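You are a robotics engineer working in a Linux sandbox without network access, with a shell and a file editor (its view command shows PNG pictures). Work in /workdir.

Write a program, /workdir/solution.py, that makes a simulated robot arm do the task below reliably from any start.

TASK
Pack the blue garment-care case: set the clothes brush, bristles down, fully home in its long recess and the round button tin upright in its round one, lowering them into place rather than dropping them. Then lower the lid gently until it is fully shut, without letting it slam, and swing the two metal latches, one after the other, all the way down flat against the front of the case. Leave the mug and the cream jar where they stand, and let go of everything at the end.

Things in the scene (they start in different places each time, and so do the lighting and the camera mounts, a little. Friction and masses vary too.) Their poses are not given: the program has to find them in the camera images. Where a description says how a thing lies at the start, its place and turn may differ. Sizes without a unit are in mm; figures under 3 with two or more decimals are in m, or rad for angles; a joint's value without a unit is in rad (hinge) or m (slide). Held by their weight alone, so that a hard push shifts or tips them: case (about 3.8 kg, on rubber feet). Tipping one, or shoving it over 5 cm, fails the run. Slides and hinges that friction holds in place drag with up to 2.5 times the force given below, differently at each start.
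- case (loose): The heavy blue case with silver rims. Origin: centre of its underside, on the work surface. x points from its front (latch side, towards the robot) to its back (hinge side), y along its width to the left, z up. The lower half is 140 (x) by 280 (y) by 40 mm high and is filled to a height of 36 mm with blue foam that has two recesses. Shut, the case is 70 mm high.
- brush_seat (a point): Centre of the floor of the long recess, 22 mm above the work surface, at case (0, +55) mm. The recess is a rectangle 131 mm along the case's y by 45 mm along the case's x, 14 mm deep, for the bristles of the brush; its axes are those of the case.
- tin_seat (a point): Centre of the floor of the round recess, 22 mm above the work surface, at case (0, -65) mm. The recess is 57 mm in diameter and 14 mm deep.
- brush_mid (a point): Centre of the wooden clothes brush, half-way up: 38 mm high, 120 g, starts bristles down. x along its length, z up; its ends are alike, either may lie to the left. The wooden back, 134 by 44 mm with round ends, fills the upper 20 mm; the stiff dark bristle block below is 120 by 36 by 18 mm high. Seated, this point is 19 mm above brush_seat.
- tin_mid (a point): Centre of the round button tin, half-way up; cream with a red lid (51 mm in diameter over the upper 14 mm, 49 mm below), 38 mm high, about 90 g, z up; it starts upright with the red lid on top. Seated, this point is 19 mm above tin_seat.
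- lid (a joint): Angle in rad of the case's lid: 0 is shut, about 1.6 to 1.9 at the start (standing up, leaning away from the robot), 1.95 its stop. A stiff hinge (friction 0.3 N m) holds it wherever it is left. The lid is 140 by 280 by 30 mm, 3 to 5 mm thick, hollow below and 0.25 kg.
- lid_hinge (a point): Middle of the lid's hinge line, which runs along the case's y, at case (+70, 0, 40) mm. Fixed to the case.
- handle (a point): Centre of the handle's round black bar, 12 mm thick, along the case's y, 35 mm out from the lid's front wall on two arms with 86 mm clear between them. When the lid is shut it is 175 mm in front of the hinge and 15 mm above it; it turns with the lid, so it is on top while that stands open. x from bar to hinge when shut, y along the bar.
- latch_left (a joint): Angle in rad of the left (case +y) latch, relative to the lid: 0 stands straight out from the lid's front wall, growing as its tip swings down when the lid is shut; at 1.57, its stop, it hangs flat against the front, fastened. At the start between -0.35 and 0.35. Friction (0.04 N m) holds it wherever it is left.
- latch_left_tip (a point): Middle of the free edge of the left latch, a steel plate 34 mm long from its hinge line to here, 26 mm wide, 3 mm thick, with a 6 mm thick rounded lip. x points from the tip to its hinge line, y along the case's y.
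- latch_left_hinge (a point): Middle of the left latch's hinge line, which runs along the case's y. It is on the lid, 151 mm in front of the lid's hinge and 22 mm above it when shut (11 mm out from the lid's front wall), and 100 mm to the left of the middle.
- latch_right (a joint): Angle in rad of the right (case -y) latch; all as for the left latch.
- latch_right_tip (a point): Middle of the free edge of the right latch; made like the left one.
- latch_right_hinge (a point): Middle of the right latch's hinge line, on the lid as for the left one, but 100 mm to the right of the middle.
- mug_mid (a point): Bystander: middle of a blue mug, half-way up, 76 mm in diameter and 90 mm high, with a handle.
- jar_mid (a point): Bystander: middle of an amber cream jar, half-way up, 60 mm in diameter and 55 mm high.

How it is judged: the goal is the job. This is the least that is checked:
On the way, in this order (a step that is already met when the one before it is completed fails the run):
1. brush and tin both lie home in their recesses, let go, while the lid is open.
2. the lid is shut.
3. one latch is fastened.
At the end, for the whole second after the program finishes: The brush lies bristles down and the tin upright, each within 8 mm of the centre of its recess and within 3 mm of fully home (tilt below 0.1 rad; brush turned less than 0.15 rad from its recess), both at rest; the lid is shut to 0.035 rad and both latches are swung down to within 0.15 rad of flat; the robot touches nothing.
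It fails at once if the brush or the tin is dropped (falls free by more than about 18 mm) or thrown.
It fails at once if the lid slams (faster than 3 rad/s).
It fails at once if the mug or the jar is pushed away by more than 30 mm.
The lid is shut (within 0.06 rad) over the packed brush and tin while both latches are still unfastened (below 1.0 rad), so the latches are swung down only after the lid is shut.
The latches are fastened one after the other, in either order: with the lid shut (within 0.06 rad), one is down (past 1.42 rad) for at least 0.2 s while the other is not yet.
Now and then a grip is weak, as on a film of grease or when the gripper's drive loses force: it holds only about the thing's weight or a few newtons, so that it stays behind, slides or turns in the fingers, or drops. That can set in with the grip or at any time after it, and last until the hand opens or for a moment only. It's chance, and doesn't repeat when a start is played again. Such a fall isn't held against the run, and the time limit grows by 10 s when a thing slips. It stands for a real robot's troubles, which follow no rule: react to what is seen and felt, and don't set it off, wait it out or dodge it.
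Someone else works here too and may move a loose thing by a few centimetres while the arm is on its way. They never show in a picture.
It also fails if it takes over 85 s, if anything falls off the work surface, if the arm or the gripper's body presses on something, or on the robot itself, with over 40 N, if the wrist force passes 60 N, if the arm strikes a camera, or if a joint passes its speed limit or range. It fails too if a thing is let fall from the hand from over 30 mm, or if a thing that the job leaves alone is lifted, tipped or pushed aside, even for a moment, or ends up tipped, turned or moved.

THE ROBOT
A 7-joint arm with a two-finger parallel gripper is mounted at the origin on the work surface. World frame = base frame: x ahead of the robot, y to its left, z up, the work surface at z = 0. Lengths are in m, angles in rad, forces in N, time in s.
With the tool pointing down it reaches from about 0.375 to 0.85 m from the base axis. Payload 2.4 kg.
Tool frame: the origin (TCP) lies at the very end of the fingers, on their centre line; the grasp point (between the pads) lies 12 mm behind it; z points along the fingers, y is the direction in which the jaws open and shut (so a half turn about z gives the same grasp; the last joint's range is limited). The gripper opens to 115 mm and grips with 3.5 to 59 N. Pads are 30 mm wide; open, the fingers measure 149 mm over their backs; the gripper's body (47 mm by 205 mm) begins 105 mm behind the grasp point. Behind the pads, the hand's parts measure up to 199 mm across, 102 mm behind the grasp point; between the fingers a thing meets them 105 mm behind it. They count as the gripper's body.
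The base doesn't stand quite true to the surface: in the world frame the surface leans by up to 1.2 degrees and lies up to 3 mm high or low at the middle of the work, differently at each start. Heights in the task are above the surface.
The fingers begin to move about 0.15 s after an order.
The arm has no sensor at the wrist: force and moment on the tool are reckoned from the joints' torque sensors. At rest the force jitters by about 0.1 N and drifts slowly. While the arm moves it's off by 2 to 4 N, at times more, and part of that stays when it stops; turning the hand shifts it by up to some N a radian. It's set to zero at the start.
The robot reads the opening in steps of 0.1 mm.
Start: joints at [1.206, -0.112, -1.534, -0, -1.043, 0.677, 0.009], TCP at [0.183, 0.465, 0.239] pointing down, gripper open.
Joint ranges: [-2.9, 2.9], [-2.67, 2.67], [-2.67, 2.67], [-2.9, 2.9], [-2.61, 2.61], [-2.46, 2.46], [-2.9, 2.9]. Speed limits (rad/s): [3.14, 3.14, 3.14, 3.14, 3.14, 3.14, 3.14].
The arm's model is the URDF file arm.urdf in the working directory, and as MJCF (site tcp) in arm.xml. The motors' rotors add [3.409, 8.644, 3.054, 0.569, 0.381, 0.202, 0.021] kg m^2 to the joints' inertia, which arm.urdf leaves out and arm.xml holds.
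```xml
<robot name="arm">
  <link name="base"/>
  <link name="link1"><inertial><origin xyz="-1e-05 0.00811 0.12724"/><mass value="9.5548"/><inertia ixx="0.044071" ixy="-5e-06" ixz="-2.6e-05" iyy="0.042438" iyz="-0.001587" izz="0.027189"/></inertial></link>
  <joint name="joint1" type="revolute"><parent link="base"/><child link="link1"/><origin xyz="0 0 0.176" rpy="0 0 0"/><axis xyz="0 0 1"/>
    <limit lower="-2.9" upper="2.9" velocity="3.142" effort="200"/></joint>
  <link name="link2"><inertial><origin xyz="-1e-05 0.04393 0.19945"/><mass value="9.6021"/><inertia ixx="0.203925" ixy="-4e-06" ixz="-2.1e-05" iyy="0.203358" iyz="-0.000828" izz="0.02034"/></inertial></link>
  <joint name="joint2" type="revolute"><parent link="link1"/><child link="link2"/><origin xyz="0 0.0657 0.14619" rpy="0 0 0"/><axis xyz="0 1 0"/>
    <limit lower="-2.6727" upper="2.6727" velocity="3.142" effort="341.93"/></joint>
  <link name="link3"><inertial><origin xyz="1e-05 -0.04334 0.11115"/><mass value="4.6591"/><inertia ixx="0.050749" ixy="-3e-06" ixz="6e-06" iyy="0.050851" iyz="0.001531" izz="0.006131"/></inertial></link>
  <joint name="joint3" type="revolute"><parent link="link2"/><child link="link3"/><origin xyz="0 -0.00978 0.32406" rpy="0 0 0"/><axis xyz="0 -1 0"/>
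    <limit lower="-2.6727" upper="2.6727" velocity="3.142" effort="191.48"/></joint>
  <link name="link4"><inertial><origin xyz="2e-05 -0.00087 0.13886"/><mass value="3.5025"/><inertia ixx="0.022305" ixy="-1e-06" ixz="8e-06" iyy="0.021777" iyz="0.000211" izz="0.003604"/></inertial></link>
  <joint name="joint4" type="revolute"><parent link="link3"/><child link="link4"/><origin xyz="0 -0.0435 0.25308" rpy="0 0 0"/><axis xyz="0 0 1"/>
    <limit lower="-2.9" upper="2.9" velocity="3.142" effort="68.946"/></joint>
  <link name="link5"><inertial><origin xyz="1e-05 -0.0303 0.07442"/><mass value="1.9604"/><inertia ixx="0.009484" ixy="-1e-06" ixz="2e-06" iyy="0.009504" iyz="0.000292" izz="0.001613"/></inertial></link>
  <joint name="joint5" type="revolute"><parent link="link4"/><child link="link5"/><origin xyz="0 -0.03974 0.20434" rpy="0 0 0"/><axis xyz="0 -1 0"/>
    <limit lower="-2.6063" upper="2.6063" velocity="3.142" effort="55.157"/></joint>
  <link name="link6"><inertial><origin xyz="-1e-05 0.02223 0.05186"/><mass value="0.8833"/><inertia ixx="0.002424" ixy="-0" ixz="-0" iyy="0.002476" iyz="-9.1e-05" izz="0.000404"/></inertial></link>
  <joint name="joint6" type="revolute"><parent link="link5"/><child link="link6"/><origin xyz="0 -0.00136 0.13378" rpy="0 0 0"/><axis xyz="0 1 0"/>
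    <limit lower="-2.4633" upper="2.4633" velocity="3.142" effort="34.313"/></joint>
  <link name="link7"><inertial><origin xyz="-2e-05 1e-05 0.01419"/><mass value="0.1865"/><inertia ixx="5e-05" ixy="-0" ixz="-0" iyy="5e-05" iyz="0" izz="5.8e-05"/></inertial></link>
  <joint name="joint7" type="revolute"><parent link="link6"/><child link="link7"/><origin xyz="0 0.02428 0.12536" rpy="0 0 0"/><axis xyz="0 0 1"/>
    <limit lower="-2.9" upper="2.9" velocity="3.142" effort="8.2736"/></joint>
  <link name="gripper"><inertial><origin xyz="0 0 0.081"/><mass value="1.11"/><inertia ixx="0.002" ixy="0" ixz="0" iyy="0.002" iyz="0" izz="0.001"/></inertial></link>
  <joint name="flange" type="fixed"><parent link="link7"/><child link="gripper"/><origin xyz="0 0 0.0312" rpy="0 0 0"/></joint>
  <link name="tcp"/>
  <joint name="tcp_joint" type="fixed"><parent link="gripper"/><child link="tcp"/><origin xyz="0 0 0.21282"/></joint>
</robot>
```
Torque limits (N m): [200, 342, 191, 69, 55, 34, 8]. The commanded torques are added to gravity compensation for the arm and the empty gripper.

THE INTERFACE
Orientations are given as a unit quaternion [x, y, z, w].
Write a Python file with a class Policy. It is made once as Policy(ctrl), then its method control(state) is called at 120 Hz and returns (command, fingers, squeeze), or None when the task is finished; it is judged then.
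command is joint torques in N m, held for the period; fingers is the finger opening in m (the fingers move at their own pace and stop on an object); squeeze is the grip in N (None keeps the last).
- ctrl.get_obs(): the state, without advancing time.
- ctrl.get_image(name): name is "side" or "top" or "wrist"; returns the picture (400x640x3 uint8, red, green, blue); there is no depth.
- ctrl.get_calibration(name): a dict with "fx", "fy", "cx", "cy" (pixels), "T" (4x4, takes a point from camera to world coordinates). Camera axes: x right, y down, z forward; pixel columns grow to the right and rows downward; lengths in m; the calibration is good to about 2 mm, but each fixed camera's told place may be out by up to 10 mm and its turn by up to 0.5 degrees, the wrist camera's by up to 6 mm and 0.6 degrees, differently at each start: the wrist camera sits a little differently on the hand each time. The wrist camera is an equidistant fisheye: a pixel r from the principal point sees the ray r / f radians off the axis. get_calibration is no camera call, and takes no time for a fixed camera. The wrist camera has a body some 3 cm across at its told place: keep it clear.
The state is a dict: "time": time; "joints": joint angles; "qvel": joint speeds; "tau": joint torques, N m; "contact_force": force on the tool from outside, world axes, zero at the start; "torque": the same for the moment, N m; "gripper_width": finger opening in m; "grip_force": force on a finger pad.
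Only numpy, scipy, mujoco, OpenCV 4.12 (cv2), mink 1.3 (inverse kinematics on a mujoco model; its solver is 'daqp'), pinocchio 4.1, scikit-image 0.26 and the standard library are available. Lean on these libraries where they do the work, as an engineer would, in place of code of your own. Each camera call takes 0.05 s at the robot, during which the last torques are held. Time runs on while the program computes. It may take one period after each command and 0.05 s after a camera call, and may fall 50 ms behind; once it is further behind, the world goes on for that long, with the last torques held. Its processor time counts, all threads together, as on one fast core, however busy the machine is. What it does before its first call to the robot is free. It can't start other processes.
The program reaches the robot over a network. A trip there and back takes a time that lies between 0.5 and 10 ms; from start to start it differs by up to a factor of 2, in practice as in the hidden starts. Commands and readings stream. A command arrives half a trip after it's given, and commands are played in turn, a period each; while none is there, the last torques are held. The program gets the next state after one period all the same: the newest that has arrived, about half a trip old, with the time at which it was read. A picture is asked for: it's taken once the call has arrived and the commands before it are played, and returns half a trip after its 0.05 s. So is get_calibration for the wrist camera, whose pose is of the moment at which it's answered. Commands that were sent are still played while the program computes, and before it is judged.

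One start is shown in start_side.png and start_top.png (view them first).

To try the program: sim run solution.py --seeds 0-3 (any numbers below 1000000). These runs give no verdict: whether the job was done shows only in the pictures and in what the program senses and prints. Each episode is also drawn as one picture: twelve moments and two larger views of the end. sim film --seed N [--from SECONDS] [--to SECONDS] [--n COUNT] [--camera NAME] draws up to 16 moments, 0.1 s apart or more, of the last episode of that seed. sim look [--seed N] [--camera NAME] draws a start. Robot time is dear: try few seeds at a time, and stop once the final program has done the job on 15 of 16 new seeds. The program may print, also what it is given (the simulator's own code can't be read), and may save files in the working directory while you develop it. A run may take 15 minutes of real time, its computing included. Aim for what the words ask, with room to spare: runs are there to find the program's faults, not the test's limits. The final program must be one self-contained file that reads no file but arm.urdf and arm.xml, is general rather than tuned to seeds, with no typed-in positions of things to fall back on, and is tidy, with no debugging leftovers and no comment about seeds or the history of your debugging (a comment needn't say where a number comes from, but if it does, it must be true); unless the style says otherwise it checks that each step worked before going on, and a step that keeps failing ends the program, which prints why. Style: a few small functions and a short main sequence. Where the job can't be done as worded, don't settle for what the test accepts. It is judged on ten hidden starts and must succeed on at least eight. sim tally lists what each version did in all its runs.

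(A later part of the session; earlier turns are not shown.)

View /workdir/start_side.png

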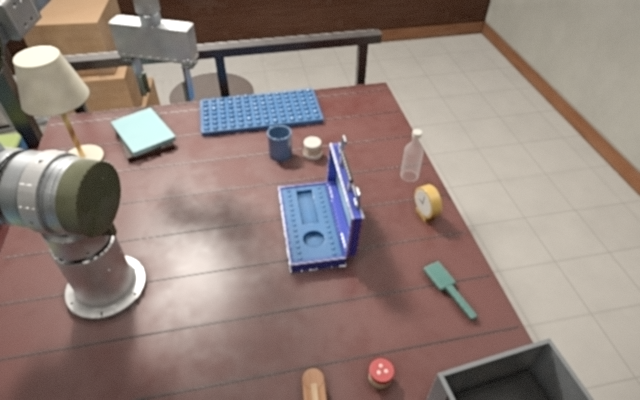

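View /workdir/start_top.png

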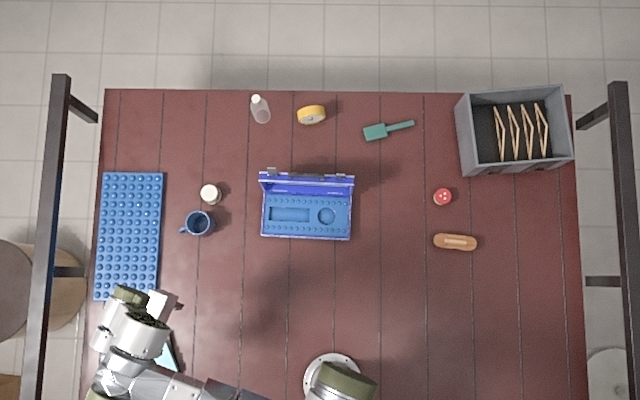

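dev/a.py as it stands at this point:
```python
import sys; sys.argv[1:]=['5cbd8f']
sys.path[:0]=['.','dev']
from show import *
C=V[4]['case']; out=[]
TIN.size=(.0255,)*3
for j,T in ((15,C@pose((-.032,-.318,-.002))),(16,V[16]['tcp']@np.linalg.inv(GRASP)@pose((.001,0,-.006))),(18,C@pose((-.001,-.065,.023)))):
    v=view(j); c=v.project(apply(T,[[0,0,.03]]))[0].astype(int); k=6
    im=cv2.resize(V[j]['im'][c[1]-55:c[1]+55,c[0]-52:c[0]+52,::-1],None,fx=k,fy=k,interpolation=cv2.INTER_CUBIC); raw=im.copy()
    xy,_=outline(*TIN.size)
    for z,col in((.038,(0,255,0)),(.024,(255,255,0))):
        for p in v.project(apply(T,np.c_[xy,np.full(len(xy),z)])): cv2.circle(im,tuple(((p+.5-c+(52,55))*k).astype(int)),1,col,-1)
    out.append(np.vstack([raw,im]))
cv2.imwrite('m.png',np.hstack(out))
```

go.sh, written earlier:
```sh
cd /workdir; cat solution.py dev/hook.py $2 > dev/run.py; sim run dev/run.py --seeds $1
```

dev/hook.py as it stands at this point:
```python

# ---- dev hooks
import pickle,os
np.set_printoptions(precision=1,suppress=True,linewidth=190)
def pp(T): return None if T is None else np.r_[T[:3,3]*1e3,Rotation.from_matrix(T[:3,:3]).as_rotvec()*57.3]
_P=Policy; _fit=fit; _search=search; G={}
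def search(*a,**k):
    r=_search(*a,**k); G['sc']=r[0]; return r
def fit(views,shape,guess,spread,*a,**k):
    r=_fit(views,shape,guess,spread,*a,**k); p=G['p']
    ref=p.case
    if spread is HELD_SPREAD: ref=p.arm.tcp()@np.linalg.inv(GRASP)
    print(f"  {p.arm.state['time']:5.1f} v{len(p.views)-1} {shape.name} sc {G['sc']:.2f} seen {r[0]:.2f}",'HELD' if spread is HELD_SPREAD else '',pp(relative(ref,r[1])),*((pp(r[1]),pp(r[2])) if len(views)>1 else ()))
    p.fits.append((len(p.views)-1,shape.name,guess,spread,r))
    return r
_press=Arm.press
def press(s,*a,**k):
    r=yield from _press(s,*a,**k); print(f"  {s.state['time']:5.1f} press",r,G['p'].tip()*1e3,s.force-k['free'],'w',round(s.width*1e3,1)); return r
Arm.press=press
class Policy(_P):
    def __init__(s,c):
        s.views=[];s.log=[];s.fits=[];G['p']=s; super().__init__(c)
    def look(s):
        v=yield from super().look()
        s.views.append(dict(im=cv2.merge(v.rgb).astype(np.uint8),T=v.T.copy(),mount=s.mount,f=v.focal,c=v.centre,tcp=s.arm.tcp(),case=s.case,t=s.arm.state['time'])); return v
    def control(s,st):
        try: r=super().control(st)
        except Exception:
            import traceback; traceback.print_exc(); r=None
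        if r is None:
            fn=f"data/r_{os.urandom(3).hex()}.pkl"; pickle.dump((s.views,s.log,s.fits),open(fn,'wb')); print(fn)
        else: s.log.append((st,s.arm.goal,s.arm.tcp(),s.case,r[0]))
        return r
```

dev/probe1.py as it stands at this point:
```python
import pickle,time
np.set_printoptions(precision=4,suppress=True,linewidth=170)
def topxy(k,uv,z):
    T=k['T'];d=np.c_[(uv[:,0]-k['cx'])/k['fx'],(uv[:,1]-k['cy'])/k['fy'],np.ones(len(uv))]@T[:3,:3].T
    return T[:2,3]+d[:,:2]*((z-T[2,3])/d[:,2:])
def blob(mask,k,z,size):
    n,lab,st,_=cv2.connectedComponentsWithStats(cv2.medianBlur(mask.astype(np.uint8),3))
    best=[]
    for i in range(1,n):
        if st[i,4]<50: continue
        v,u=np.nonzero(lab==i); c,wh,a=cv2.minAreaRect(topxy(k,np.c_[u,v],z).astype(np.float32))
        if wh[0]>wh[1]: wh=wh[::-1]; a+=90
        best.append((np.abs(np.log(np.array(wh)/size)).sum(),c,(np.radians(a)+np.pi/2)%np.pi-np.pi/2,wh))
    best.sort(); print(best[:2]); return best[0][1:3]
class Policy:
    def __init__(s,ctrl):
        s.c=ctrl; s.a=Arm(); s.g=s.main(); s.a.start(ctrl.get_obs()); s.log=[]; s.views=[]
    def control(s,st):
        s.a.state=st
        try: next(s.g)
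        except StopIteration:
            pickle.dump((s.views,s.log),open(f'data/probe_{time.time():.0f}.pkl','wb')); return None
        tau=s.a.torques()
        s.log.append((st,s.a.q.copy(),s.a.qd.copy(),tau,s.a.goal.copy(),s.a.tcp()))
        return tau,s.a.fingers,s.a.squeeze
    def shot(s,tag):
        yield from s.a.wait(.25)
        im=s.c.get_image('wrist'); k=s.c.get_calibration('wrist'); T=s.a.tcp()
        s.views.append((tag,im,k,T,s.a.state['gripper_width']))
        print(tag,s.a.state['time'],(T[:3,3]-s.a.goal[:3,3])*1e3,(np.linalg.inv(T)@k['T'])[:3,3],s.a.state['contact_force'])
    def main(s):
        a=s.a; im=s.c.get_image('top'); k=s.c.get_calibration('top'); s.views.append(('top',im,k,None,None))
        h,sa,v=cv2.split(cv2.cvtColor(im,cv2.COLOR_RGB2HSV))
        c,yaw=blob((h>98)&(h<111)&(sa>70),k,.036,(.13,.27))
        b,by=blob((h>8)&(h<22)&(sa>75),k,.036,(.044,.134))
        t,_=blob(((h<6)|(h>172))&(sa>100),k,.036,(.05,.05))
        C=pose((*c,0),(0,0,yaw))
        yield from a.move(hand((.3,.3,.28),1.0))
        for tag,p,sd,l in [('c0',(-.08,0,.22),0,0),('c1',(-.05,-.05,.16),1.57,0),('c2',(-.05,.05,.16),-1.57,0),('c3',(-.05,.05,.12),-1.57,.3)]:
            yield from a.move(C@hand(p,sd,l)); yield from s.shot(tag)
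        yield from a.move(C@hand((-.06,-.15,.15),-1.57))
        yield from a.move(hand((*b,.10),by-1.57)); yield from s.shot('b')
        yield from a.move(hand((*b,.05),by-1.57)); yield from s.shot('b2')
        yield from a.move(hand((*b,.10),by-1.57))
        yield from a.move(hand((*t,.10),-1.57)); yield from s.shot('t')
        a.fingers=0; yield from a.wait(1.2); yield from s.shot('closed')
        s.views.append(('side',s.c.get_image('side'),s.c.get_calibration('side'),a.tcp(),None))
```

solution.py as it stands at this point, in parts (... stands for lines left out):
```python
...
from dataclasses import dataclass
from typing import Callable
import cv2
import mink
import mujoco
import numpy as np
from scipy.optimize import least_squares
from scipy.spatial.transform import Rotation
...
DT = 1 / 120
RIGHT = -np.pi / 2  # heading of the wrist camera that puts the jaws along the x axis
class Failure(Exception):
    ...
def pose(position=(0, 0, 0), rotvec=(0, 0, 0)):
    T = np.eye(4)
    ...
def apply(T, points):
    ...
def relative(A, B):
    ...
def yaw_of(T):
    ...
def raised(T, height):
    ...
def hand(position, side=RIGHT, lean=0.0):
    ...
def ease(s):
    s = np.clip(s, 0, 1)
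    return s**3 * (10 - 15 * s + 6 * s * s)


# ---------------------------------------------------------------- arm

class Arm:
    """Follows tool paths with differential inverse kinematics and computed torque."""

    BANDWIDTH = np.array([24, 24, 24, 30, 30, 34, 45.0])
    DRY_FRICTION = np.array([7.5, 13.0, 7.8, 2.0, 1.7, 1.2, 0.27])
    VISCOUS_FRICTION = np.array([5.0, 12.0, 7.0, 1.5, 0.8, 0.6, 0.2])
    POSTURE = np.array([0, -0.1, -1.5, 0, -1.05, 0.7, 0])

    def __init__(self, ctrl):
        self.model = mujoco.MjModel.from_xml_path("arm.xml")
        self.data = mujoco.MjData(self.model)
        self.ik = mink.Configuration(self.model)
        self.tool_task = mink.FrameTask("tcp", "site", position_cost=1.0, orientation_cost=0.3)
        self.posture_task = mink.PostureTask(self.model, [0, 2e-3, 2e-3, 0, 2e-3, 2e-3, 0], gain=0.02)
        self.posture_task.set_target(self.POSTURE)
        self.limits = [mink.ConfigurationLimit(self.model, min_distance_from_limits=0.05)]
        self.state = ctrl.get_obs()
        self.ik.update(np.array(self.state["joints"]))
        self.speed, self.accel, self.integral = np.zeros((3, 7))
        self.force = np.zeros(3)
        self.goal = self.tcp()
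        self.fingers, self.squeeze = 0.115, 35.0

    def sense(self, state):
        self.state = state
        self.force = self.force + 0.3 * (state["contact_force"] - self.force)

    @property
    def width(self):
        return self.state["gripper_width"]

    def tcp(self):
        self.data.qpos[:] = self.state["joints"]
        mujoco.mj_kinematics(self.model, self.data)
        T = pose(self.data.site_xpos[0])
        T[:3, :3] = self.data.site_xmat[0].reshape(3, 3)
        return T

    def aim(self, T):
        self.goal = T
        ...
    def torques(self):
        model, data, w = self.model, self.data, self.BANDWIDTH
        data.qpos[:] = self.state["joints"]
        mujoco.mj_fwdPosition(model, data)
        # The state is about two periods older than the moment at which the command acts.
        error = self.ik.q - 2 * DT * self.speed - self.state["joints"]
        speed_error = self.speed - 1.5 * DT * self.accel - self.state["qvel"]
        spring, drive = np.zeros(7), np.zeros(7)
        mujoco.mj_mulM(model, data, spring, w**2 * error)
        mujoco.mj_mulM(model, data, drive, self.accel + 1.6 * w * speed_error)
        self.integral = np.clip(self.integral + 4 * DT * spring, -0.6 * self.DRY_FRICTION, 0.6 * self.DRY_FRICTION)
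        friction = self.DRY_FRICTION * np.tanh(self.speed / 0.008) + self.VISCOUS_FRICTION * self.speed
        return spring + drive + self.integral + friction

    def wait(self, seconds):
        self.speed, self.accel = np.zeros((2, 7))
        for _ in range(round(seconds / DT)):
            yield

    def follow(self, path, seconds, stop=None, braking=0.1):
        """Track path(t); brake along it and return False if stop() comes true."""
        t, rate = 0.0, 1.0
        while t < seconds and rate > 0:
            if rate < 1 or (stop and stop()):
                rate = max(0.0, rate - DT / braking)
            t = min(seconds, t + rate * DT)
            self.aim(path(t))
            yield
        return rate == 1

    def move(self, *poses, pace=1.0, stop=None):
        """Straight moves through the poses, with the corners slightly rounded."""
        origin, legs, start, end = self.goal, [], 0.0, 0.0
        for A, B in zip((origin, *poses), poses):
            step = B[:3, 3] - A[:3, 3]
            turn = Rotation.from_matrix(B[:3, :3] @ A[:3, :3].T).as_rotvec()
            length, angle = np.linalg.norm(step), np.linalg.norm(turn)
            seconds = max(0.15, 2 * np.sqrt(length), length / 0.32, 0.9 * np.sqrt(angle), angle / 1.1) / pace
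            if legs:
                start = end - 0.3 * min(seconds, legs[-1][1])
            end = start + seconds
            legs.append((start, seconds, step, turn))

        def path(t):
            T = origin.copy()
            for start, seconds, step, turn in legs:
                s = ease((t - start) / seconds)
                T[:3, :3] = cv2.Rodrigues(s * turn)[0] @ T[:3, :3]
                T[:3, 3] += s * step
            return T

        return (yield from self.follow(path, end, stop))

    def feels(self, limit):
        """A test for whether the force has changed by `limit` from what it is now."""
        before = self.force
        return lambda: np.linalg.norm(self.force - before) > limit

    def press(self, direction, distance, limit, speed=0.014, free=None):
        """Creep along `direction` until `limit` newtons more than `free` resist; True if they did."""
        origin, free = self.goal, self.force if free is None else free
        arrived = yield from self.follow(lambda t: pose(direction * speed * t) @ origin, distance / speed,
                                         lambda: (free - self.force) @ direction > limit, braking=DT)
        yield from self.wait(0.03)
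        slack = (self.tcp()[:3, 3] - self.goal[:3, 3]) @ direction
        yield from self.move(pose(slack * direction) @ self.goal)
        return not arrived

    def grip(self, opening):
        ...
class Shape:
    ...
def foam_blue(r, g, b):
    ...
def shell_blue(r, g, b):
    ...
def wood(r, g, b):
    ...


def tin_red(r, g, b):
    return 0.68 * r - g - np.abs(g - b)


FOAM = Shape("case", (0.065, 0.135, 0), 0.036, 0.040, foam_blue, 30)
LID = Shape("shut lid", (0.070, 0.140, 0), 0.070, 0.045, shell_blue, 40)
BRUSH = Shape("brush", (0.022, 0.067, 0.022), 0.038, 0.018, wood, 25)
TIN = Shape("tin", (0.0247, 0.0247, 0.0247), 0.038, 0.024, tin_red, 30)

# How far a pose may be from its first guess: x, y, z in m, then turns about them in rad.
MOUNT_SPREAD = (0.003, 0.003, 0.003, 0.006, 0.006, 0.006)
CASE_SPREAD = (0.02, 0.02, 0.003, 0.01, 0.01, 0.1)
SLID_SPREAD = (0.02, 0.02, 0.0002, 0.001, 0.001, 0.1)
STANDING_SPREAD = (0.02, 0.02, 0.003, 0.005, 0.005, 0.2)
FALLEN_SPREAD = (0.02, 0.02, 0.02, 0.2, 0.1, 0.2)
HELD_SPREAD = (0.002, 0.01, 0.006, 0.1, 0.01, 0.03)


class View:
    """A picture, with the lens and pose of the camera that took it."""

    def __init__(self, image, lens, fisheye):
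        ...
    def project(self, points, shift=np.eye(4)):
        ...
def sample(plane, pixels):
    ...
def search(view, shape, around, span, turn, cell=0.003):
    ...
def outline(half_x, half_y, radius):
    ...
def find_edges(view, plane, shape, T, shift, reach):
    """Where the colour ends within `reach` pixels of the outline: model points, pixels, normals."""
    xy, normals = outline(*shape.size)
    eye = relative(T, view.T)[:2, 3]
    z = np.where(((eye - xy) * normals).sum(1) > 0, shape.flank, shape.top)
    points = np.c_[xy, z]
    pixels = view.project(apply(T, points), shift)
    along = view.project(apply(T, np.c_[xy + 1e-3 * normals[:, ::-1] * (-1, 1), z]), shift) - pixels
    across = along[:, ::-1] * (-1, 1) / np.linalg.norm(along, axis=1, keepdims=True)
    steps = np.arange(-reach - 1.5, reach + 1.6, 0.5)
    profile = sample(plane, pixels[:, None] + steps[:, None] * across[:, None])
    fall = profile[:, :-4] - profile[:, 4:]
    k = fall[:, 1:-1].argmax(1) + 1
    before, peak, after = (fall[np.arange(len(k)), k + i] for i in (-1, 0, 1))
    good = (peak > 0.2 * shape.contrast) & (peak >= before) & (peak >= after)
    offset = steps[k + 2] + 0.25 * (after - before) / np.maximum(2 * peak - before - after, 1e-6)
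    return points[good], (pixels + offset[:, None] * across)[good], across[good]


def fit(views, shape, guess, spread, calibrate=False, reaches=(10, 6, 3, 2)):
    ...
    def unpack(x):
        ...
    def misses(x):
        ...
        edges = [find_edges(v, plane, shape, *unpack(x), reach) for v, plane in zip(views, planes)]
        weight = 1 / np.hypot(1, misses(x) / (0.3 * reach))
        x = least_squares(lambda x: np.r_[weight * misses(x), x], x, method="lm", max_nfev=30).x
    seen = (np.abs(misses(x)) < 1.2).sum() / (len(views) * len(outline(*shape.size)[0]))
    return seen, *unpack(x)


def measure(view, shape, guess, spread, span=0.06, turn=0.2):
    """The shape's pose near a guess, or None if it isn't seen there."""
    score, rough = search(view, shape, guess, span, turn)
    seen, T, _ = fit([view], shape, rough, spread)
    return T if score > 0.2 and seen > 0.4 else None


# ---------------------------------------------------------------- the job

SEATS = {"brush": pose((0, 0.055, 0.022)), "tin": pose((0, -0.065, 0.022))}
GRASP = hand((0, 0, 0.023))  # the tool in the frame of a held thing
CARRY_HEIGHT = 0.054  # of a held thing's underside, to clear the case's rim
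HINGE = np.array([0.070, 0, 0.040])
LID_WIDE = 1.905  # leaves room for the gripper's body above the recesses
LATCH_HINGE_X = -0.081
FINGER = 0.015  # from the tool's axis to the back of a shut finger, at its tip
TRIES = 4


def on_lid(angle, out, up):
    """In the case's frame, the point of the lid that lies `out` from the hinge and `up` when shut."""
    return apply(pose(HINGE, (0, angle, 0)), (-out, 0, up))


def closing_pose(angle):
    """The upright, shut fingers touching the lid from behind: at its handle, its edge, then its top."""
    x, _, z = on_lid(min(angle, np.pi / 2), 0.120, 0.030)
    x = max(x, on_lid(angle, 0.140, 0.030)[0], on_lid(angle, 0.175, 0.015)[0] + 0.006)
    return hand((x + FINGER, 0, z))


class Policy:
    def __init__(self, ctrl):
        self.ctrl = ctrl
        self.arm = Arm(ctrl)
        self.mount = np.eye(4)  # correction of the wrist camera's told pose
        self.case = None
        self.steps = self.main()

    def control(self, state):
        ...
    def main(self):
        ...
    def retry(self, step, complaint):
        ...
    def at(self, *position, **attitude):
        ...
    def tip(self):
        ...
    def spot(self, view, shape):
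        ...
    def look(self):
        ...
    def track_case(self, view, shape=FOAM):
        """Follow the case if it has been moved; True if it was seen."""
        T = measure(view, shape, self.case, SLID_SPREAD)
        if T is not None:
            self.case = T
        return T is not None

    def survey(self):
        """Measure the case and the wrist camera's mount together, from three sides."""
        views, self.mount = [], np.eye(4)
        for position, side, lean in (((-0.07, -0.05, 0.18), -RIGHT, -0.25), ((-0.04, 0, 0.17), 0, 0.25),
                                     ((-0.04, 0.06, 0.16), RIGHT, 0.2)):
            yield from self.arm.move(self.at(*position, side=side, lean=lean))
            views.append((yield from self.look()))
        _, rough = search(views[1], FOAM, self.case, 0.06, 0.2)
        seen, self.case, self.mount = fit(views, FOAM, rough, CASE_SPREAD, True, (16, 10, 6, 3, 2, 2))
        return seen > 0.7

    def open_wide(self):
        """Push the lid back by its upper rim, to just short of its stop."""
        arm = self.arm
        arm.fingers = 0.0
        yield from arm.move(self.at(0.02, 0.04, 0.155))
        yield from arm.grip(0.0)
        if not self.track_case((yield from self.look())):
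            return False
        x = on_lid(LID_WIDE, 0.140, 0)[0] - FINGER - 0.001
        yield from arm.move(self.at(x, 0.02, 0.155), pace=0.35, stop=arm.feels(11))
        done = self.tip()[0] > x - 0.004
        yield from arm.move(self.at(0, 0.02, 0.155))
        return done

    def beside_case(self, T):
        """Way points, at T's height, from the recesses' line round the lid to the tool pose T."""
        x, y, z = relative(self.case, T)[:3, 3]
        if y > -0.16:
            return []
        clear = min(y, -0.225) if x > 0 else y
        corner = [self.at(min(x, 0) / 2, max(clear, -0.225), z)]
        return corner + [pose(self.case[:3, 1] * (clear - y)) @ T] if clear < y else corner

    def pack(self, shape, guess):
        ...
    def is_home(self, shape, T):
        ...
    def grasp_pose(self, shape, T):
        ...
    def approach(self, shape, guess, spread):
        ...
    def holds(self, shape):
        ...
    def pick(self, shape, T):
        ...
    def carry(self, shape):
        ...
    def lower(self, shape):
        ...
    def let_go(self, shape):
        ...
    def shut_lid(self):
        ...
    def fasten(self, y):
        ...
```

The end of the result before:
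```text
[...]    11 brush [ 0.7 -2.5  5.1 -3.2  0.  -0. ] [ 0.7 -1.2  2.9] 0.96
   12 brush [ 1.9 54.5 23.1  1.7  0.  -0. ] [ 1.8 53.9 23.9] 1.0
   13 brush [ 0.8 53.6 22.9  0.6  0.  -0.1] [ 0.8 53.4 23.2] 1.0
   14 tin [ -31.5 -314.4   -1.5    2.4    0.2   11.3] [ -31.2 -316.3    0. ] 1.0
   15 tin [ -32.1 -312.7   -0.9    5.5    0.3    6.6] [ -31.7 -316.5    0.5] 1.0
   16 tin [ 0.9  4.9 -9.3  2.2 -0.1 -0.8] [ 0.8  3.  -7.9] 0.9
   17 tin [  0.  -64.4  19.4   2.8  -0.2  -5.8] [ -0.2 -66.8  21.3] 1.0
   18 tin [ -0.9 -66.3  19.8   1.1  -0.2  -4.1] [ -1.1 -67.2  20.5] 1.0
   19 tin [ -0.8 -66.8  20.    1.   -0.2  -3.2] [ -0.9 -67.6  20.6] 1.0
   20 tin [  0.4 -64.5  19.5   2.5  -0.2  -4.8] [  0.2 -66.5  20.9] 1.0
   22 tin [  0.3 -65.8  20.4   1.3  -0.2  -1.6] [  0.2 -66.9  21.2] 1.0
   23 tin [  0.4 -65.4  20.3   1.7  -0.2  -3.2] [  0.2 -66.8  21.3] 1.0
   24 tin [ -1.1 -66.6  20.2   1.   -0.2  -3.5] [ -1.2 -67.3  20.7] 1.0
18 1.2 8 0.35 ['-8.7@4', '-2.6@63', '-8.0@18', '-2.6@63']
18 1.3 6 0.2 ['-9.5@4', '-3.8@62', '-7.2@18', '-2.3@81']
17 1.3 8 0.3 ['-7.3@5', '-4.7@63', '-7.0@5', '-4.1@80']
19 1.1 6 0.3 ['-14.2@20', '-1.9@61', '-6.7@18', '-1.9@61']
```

```bash
cd /workdir; python - <<'E'
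s=open('solution.py').read()
def rep(a,b):
    global s
    assert s.count(a)==1,a
    s=s.replace(a,b)
def between(a,b,new):
    global s
    i=s.index(a); j=s.index(b,i) if b else len(s)
    s=s[:i]+new+s[j:]
rep("np.array([24, 24, 24, 30, 30, 34, 45.0])","np.array([18, 18, 18, 22, 22, 25, 34.0])")
between("    DRY_FRICTION","    POSTURE","""    DRY_FRICTION = np.array([8.0, 14.0, 8.3, 2.1, 1.8, 1.25, 0.28])
    VISCOUS_FRICTION = np.array([4.0, 10.0, 6.5, 1.2, 0.5, 0.6, 0.2])
""")
rep("""        self.speed, self.accel, self.integral = np.zeros((3, 7))
        self.force = np.zeros(3)
""","""        self.speed, self.accel, self.integral, self.link_speed = np.zeros((4, 7))
        self.angles = self.ik.q
        self.force = np.zeros(3)
""")
between("    def sense(","    @property",'''    def sense(self, state):
        """The joints are elastic, with angles read at the links and speeds at the motors.
        Feeding back angles that follow the motors in the short term keeps the arm from ringing."""
        elapsed = state["time"] - self.state["time"]
        if elapsed > 0:
            self.link_speed = (state["joints"] - self.state["joints"]) / elapsed
            self.angles = self.angles + elapsed * state["qvel"]
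            self.angles += min(1.0, 8 * elapsed) * (state["joints"] - self.angles)
        self.force = self.force + 0.3 * (state["contact_force"] - self.force)
        self.state = state

''')
between("        error = self.ik.q","        spring, drive",'''        error = self.ik.q - 2 * DT * self.speed - self.angles
        speed_error = self.speed - 1.5 * DT * self.accel - 0.83 * self.state["qvel"] - 0.17 * self.link_speed
''')
rep("self.accel + 1.6 * w","self.accel + 1.5 * w")
rep("def follow(self, path, seconds, stop=None, braking=0.1):","def follow(self, path, seconds, stop=None, braking=0.05):")
rep("def move(self, *poses, pace=1.0, stop=None):","def move(self, *poses, pace=1.0, stop=None, braking=0.05):")
rep("self.follow(path, end, stop))","self.follow(path, end, stop, braking))")
rep("max(0.15, 2 * np.sqrt(length), length / 0.32, 0.9 * np.sqrt(angle), angle / 1.1)","max(0.25, 1.3 * np.cbrt(length), length / 0.32, 0.9 * np.sqrt(angle), angle / 1.1)")
between("    def press(","    def grip",'''    def press(self, direction, distance, limit, speed, free=None):
        """Creep along `direction` until `limit` newtons more than `free` resist; True if they did."""
        origin, free = self.goal, self.force if free is None else free
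        arrived = yield from self.follow(lambda t: pose(direction * speed * t) @ origin, distance / speed,
                                         lambda: (free - self.force) @ direction > limit, braking=DT)
        yield from self.wait(0.08)
        return not arrived

''')
rep('(0.070, 0.140, 0), 0.070, 0.045, shell','(0.067, 0.137, 0), 0.070, 0.070, shell')
rep('(0.0247, 0.0247, 0.0247), 0.038, 0.024','(0.0248, 0.0248, 0.0248), 0.038, 0.038')
rep("STANDING_SPREAD = (0.02, 0.02, 0.003,","STANDING_SPREAD = (0.02, 0.02, 0.006,")
rep("FALLEN_SPREAD = (0.02, 0.02, 0.02, 0.2, 0.1, 0.2)","FALLEN_SPREAD = (0.02, 0.02, 0.02, 0.1, 0.05, 0.2)")
between("    before, peak, after =","def fit(",'''    peak = fall[np.arange(len(k)), k]
    good = (peak > 0.2 * shape.contrast) & (peak >= fall.max(1))
    pixels = centre_on_edge(view, pixels + steps[k + 2, None] * across, across)
    return points[good], pixels[good], across[good]


def centre_on_edge(view, pixels, across):
    """Move pixels along `across` to the middle of the change from one colour to the other."""
    steps = np.arange(-3.5, 3.6, 0.5)
    profile = np.stack([sample(c, pixels[:, None] + steps[:, None] * across[:, None]) for c in view.rgb], -1)
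    change = profile[:, :2].mean(1) - profile[:, -2:].mean(1)
    level = (profile * (change - change.mean(1, keepdims=True))[:, None]).sum(-1)
    weight = np.maximum(level[:, :-3] - level[:, 3:], 0) ** 2 + 1e-9
    return pixels + (weight @ (steps[:-3] + 0.75) / weight.sum(1))[:, None] * across


''')
between("def measure(","# ------",'''def measure(view, shape, guess, spread, span=0.06, turn=0.2, share=0.55):
    """The shape's pose near a guess, or None if less than `share` of its outline is seen."""
    score, rough = search(view, shape, guess, span, turn)
    seen, T, _ = fit([view], shape, rough, spread)
    return T if score > 0.15 and seen > share else None


''')
rep("CARRY_HEIGHT = 0.054","CARRY_HEIGHT = 0.057")
rep("LATCH_HINGE_X = -0.081","LATCH_HINGE = np.array([-0.081, 0, 0.062])")
rep("on_lid(min(angle, np.pi / 2), 0.120, 0.030)","on_lid(min(angle, 1.8), 0.120, 0.030)")
rep("    x = max(x, on_lid(angle, 0.140, 0.030)[0], on_lid(angle, 0.175, 0.015)[0] + 0.006)\n    return hand((x + FINGER, 0, z))\n",
'''    x = max(x, on_lid(angle, 0.140, 0.030)[0], on_lid(angle, 0.175, 0.015)[0] + 0.006)
    return hand((x + FINGER, -0.015, z))


def latch_pose(y, out, up):
    """The shut fingers, leaning in, with their leading edge `out` from a latch's hinge and `up` from it."""
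    return hand(LATCH_HINGE + (-out - FINGER, y, up), lean=0.12)


def stroke_pose(y, angle, radius=0.022):
    """The fingers' edge on the latch's plate, inside its lip; for negative angles, straight above."""
    return latch_pose(y, radius * np.cos(max(angle, 0)), -radius * min(np.sin(angle), angle))
''')
rep("T = measure(view, shape, self.case, SLID_SPREAD)","T = measure(view, shape, self.case, SLID_SPREAD, share=0.3)")
rep("""        seen, self.case, self.mount = fit(views, FOAM, rough, CASE_SPREAD, True, (16, 10, 6, 3, 2, 2))
        return seen > 0.7
""","""        seen, case, mount = fit(views, FOAM, rough, CASE_SPREAD, True, (16, 10, 6, 3, 2, 2))
        if seen > 0.7:
            self.case, self.mount = case, mount
        return seen > 0.7
""")
rep("pace=0.35, stop=arm.feels(11))","pace=0.4, stop=arm.feels(11))")
between("    def beside_case(",None,'''    def round_lid(self, T):
        """Way points that keep the hand off the lid, from over the recesses to the tool pose T."""
        x, y, z = relative(self.case, T)[:3, 3]
        if y > -0.15 or x < 0:
            return []
        clear = min(y, -0.225)
        return [self.at(0, -0.225, z)] + ([pose(self.case[:3, 1] * (clear - y)) @ T] if clear < y else [])

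    def pack(self, shape, guess):
        """Bring a thing home, picking it up afresh if it slips or ends up badly seated."""
        T = yield from self.approach(shape, guess, STANDING_SPREAD)
        for _ in range(TRIES):
            if (yield from self.pick(shape, T)) and (yield from self.carry(shape)):
                yield from self.lower(shape)
            guess = yield from self.let_go(shape)
            T = yield from self.approach(shape, guess, FALLEN_SPREAD)
            if self.is_home(shape, T):
                return
            print(f"{self.arm.state['time']:.1f} s: the {shape.name} is not home")
        raise Failure(f"the {shape.name} would not go home")

    def is_home(self, shape, T):
        error = relative(self.case @ SEATS[shape.name], T)
        x, y, z = apply(error, (0, 0, 0.019)) - (0, 0, 0.019)
        return (np.hypot(x, y) < 0.0075 and -0.009 < z < 0.005 and error[2, 2] > np.cos(0.09)
                and (shape is TIN or abs(error[0, 1]) < 0.12))

    def grasp_pose(self, shape, T):
        """Jaws across the brush, or along the case's x axis for the tin; pitched as the thing lies."""
        local = relative(self.case, T)
        yaw = 0 if shape is TIN else (yaw_of(local) + np.pi / 2) % np.pi - np.pi / 2
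        up = pose(rotvec=(0, 0, -yaw))[:3, :3] @ local[:3, 2]
        pitch = np.arctan2(-up[1], up[2])
        x, y, z = apply(local, GRASP[:3, 3])
        z = max(z, 0.043 if over_case(x, y) else 0.014)
        return (self.case @ pose((x, y, z), (0, 0, yaw)) @ pose(rotvec=(pitch if abs(pitch) > 0.08 else 0, 0, 0))
                @ hand((0, 0, 0)))

    def approach(self, shape, guess, spread):
        """Hover ever closer until a thing is seen where the hand expects it, or home; returns its pose."""
        arm, height = self.arm, 0.065
        hover = raised(self.grasp_pose(shape, guess), height)
        route = self.round_lid(hover) if self.tip()[1] > -0.15 else []
        for _ in range(2 * TRIES):
            yield from arm.move(*route, raised(self.grasp_pose(shape, guess), height))
            arm.fingers, route = 2 * shape.size[0] + 0.030, []
            close = height < 0.05
            T = measure((yield from self.look()), shape, guess, spread, 0.03 + height, 0.5 if close else np.pi / 2)
            if T is None:
                height = 0.13
            elif self.is_home(shape, T) or (close and np.linalg.norm(T[:2, 3] - guess[:2, 3]) < 0.006):
                return T
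            else:
                guess, height = T, 0.035
        raise Failure(f"the {shape.name} was not found standing upright")

    def holds(self, shape):
        return abs(self.arm.width - 2 * shape.size[0]) < 0.012

    def pick(self, shape, T):
        arm = self.arm
        yield from arm.grip(arm.fingers)
        if not (yield from arm.move(self.grasp_pose(shape, T), pace=0.5, stop=arm.feels(8))):
            return False
        yield from arm.grip(0.0)
        return self.holds(shape)

    def carry(self, shape):
        """Carry the held thing to where the camera sees the case's end; stops if it leaves the fingers."""
        arm, height = self.arm, CARRY_HEIGHT + GRASP[2, 3]
        lifted = raised(arm.goal, max(height - self.tip()[2], 0.015))
        above = self.at(0, min(SEATS[shape.name][1, 3], -0.02), height)
        if (yield from arm.move(lifted, *self.round_lid(lifted)[::-1], above, pace=0.65,
                                stop=lambda: not self.holds(shape), braking=0.2)):
            return True
        yield from arm.wait(0.3)
        if arm.width > 0.01:
            yield from arm.press(-self.case[:3, 2], self.tip()[2] - 0.015, 6, speed=0.03)
        return False

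    def in_hand(self, view, shape):
        """The tool's pose in the held thing's frame; the pads let it slide and pitch, but not turn."""
        nominal = self.arm.tcp() @ np.linalg.inv(GRASP)
        T = measure(view, shape, nominal, HELD_SPREAD, span=0.03, turn=0, share=0.45)
        slip = np.eye(4) if T is None else relative(nominal, T)
        pitch, top = np.arctan2(-slip[1, 2], slip[2, 2]), np.array([0, 0, shape.top])
        slip = pose(apply(slip, top), (pitch if abs(pitch) > 0.06 else 0, 0, 0)) @ pose(-top)
        return relative(slip, GRASP)

    def lower(self, shape):
        """Line the held thing up with its recess by sight, and lower it until it bears on something."""
        arm = self.arm
        view = yield from self.look()
        self.track_case(view)
        seated = self.case @ SEATS[shape.name] @ self.in_hand(view, shape)
        bumped = arm.feels(10)
        if (yield from arm.move(raised(seated, 0.030), raised(seated, 0.019), pace=0.7,
                                stop=lambda: bumped() or arm.width < 0.01)):
            yield from arm.wait(0.15)
            yield from arm.press(-self.case[:3, 2], 0.028, 6, speed=0.017)

    def let_go(self, shape):
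        """Open the hand and rise clear; returns the pose at which the thing is to be expected."""
        arm = self.arm
        local = relative(self.case, arm.tcp() @ np.linalg.inv(GRASP))
        x, y = local[:2, 3]
        yield from arm.grip(2 * shape.size[0] + 0.024)
        guess = self.case @ pose((x, y, 0.024 if over_case(x, y) else 0), (0, 0, yaw_of(local)))
        return guess

    def shut_lid(self):
        """Guide the lid down from behind with the fingers and press it home; True if it is level then."""
        arm = self.arm
        arm.fingers = 0.0
        x, y, _ = self.tip()
        yield from arm.move(self.at(x, y, 0.245), self.at(min(x, 0), 0.03, 0.245))
        self.track_case((yield from self.look()))
        first, last, seconds = 1.99, 0.07, 4.5
        behind = self.case @ closing_pose(first)
        if not (yield from arm.move(raised(behind, 0.095), behind, stop=arm.feels(14))):
            return False
        yield from arm.wait(0.1)
        free = arm.force
        if not (yield from arm.follow(lambda t: self.case @ closing_pose(first + (last - first) * ease(t / seconds)),
                                      seconds, stop=arm.feels(24))):
            return False
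        yield from arm.press(-self.case[:3, 2], 0.018, 12, speed=0.014, free=free)
        height = self.tip()[2] - LID.top
        yield from arm.move(raised(arm.goal, 0.035))
        if abs(height) > 0.006:
            return False
        self.case = raised(self.case, height)
        return True

    def fasten(self, y):
        """Stroke a latch most of the way down, then push its lip flat; True if it stops where it should."""
        arm = self.arm
        yield from arm.move(self.case @ latch_pose(y, 0.025, 0.05))
        if not self.track_case((yield from self.look()), LID):
            return False
        first, last, seconds = -1.2, 1.25, 1.6
        yield from arm.move(self.case @ stroke_pose(y, first))
        flat = False
        if (yield from arm.follow(lambda t: self.case @ stroke_pose(y, first + (last - first) * ease(t / seconds)),
                                  seconds, stop=arm.feels(18))):
            yield from arm.move(self.case @ latch_pose(y, 0.021, -0.021), self.case @ latch_pose(y, 0.019, -0.039))
            yield from arm.wait(0.15)
            stopped = yield from arm.press(self.case[:3, 0], 0.024, 8, speed=0.016)
            flat = stopped and abs(self.tip()[0] - latch_pose(y, 0.002, 0)[0, 3]) < 0.004
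        up = self.tip()[2] - LATCH_HINGE[2]
        yield from arm.move(self.case @ latch_pose(y, 0.042, up), self.case @ latch_pose(y, 0.042, 0.05))
        return flat
''')
rep("def on_lid(",'''def over_case(x, y):
    return abs(x) < 0.07 and abs(y) < 0.14


def on_lid(''')
rep("""        guess = self.case @ pose((x, y, 0.024 if over_case(x, y) else 0), (0, 0, yaw_of(local)))
        return guess
""","""        return self.case @ pose((x, y, 0.024 if over_case(x, y) else 0), (0, 0, yaw_of(local)))
""")
rep("Open the hand and rise clear; returns","Open the hand; returns")
rep("""        T = yield from self.approach(shape, guess, STANDING_SPREAD)
""","""        self.arm.fingers = 2 * shape.size[0] + 0.030
        T = yield from self.approach(shape, guess, STANDING_SPREAD)
""")
rep("""            arm.fingers, route = 2 * shape.size[0] + 0.030, []
            close = height < 0.05
""","""            route, close = [], height < 0.05
""")
rep("        yield from arm.grip(arm.fingers)\n","")
rep("arm.grip(2 * shape.size[0] + 0.024)","arm.grip(2 * shape.size[0] + 0.030)")
open('solution.py','w').write(s)
h=open('dev/hook.py').read()
h=h.replace("    r=yield from _press(s,*a,**k);","    f0=k.get('free',s.force); r=yield from _press(s,*a,**k);").replace("s.force-k['free']","s.force-f0").replace("round(s.width*1e3,1))","round(s.width*1e3,1),'pad',round(s.state['grip_force'],1))")
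h=h.replace("    def control(s,st):","""    def main(s):
        yield from super().main()
        yield from s.arm.move(s.at(-0.17,0.03,0.13)); s.track_case((yield from s.look()),LID)
    def control(s,st):""")
open('dev/hook.py','w').write(h)
E
bash dev/go.sh 2-3
```

```text
seed 2: ran (50.27 s, 0.39 s of it while the program computed)
  peaks (forces smoothed over 0.04 s; joint_speed as a share of its limit): {'wrist_N': 14.78, 'joint_speed': 0.74}; upsets: ['brush was moved 19 mm at 9.4 s']
  printed:
        5.1 v2 case sc 0.67 seen 0.90  [-11.6  -3.2  -1.3   0.7   0.1  -1.4] [543.   79.   -1.3   0.7  -0.  -12. ] [-0.5 -4.7 -1.1  0.2 -0.2 -0. ]
        6.6 v3 case sc 0.66 seen 0.85  [-0.5  0.3  0.  -0.   0.  -0. ]
       10.1 v4 brush sc 0.69 seen 1.00  [ 158.6 -337.7   -0.7   -0.7   -0.2   -9.5]
       10.7 v5 brush sc 0.70 seen 1.00  [ 158.4 -336.8   -1.6   -0.8   -0.2   -9.5]
       14.9 v6 case sc 0.44 seen 0.57  [ 0.4 -0.6  0.1 -0.  -0.   0. ]
       14.9 v6 brush sc 0.92 seen 0.97 HELD [ 0.3  0.7 -0.4  0.4  0.  -0.1]
       17.5 press True [-0.1 54.9 44.7] [-1.1 -0.6  7.1] w 43.8 pad 35.0
       18.8 v7 brush sc 0.91 seen 1.00  [ 0.9 55.5 22.  -0.1 -0.2 -0.3]
       20.1 v8 tin sc 0.76 seen 1.00  [ -30.8 -318.     3.2   -0.6   -0.    14.1]
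       20.7 v9 tin sc 0.74 seen 0.97  [ -31.5 -318.     2.3   -0.5   -0.1   14.2]
       24.1 v10 case sc 0.34 seen 0.41  [ 0.3  0.8  0.1 -0.  -0.  -0. ]
       24.1 v10 tin sc 0.57 seen 0.88 HELD [ 0.5  2.7 -5.   1.  -0.2 -0. ]
       26.4 press True [ -0.5 -66.1  48.4] [-1.7 -0.1  7.1] w 49.9 pad 35.0
       27.6 v11 tin sc 0.72 seen 1.00  [  0.6 -62.2  20.    2.4  -0.4  -0.2]
       28.8 v12 case sc 0.68 seen 0.71  [-1.5 -0.7  0.   0.  -0.   0.2]
       35.4 press True [-33.3 -16.   71. ] [-5.3 -0.2 13.1] w 0.5 pad 6.7
       36.6 v13 shut lid sc 0.68 seen 0.81  [ 1.   0.2  0.2  0.  -0.  -0. ]
       40.7 press True [-98.3  98.9  22.7] [-7.6  3.4  1.5] w 0.5 pad 3.5
       42.5 v14 shut lid sc 0.51 seen 0.53  [ 0.4 -1.1  0.  -0.  -0.  -0.2]
       46.8 press True [ -98.  -100.8   22.9] [-7.4  5.3  2.6] w 0.5 pad 3.9
    The case is packed, shut and latched.
       48.6 v15 shut lid sc 0.78 seen 1.00  [-0.6 -0.6  0.2  0.  -0.   0. ]
    data/r_1ccae5.pkl
seed 3: ran (57.25 s, 0.39 s of it while the program computed)
  peaks (forces smoothed over 0.04 s; joint_speed as a share of its limit): {'wrist_N': 15.83, 'joint_speed': 0.72}; upsets: ['brush was moved 25 mm at 15.1 s']
  printed:
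        5.2 v2 case sc 0.68 seen 0.93  [ 4.3 10.2 -2.6  0.3 -0.8 -1.4] [553.7  70.5  -2.6   0.3  -0.8   2.1] [-0.4 -2.3  2.6  0.1  0.2  0.3]
        6.7 v3 case sc 0.66 seen 0.87  [-0.6 -0.2  0.   0.   0.  -0.1]
    8.8 s: the lid would not open far enough
        9.6 v4 case sc 0.67 seen 0.87  [-0.  0.  0.  0. -0.  0.]
    11.7 s: the lid would not open far enough
       12.6 v5 case sc 0.67 seen 0.87  [-0.   0.1  0.   0.   0.   0. ]
       16.1 v6 brush sc 0.66 seen 0.93  [  51.2 -392.4   -0.6   -0.5    0.8  -14.5]
       16.8 v7 brush sc 0.68 seen 1.00  [  51.4 -393.1    0.7   -0.6    0.7  -14.3]
       20.9 v8 case sc 0.43 seen 0.56  [ 0.4 -0.6  0.1 -0.  -0.   0. ]
       20.9 v8 brush sc 0.90 seen 0.99 HELD [ 0.1  0.2 -1.8  0.2 -0.  -0.2]
       23.5 press True [ 0.3 55.1 45.6] [-0.   0.   7.3] w 43.8 pad 35.0
       24.8 v9 brush sc 0.90 seen 1.00  [ 1.7 55.6 20.9  1.6 -1.1 -0.1]
       26.5 v10 tin sc 0.77 seen 1.00  [-136.8 -398.9    4.9   -0.2    0.8   -4.4]
       27.1 v11 tin sc 0.79 seen 0.97  [-137.4 -398.3    3.3   -0.1    0.8   -3.5]
       30.9 v12 case sc 0.34 seen 0.43  [ 0.4  0.7  0.1 -0.  -0.  -0.1]
       30.9 v12 tin sc 0.74 seen 0.93 HELD [ 0.1  4.6 -6.5  1.3 -0.  -0. ]
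       33.2 press True [  0.3 -67.5  49.4] [-0.3  2.   7.5] w 49.8 pad 35.0
       34.4 v13 tin sc 0.77 seen 1.00  [  1.1 -63.2  20.3   0.6  -0.   -0.2]
       35.7 v14 case sc 0.67 seen 0.78  [-1.1  0.2  0.   0.   0.   0.1]
       42.2 press True [-35.2 -16.3  70.3] [-5.  -0.4 13.2] w 0.5 pad 7.3
       43.5 v15 shut lid sc 0.66 seen 0.71  [ 0.1 -0.5  0.1  0.  -0.   0.3]
       47.7 press True [-98.6  98.5  22.6] [-8.5  1.4  2.1] w 0.5 pad 4.1
       49.5 v16 shut lid sc 0.49 seen 0.53  [ 1.1 -0.5  0.1 -0.  -0.  -0.5]
       53.7 press True [ -98.  -100.    22.8] [-8.6 -3.1  4. ] w 0.5 pad 3.3
    The case is packed, shut and latched.
       55.6 v17 shut lid sc 0.76 seen 0.93  [-1.1 -0.9  0.2  0.  -0.   0.2]
    data/r_d18fee.pkl
seed 2 drawn, picture: /workdir/pics/film_9_2.png
seed 3 drawn, picture: /workdir/pics/film_9_3.png
2 run
```

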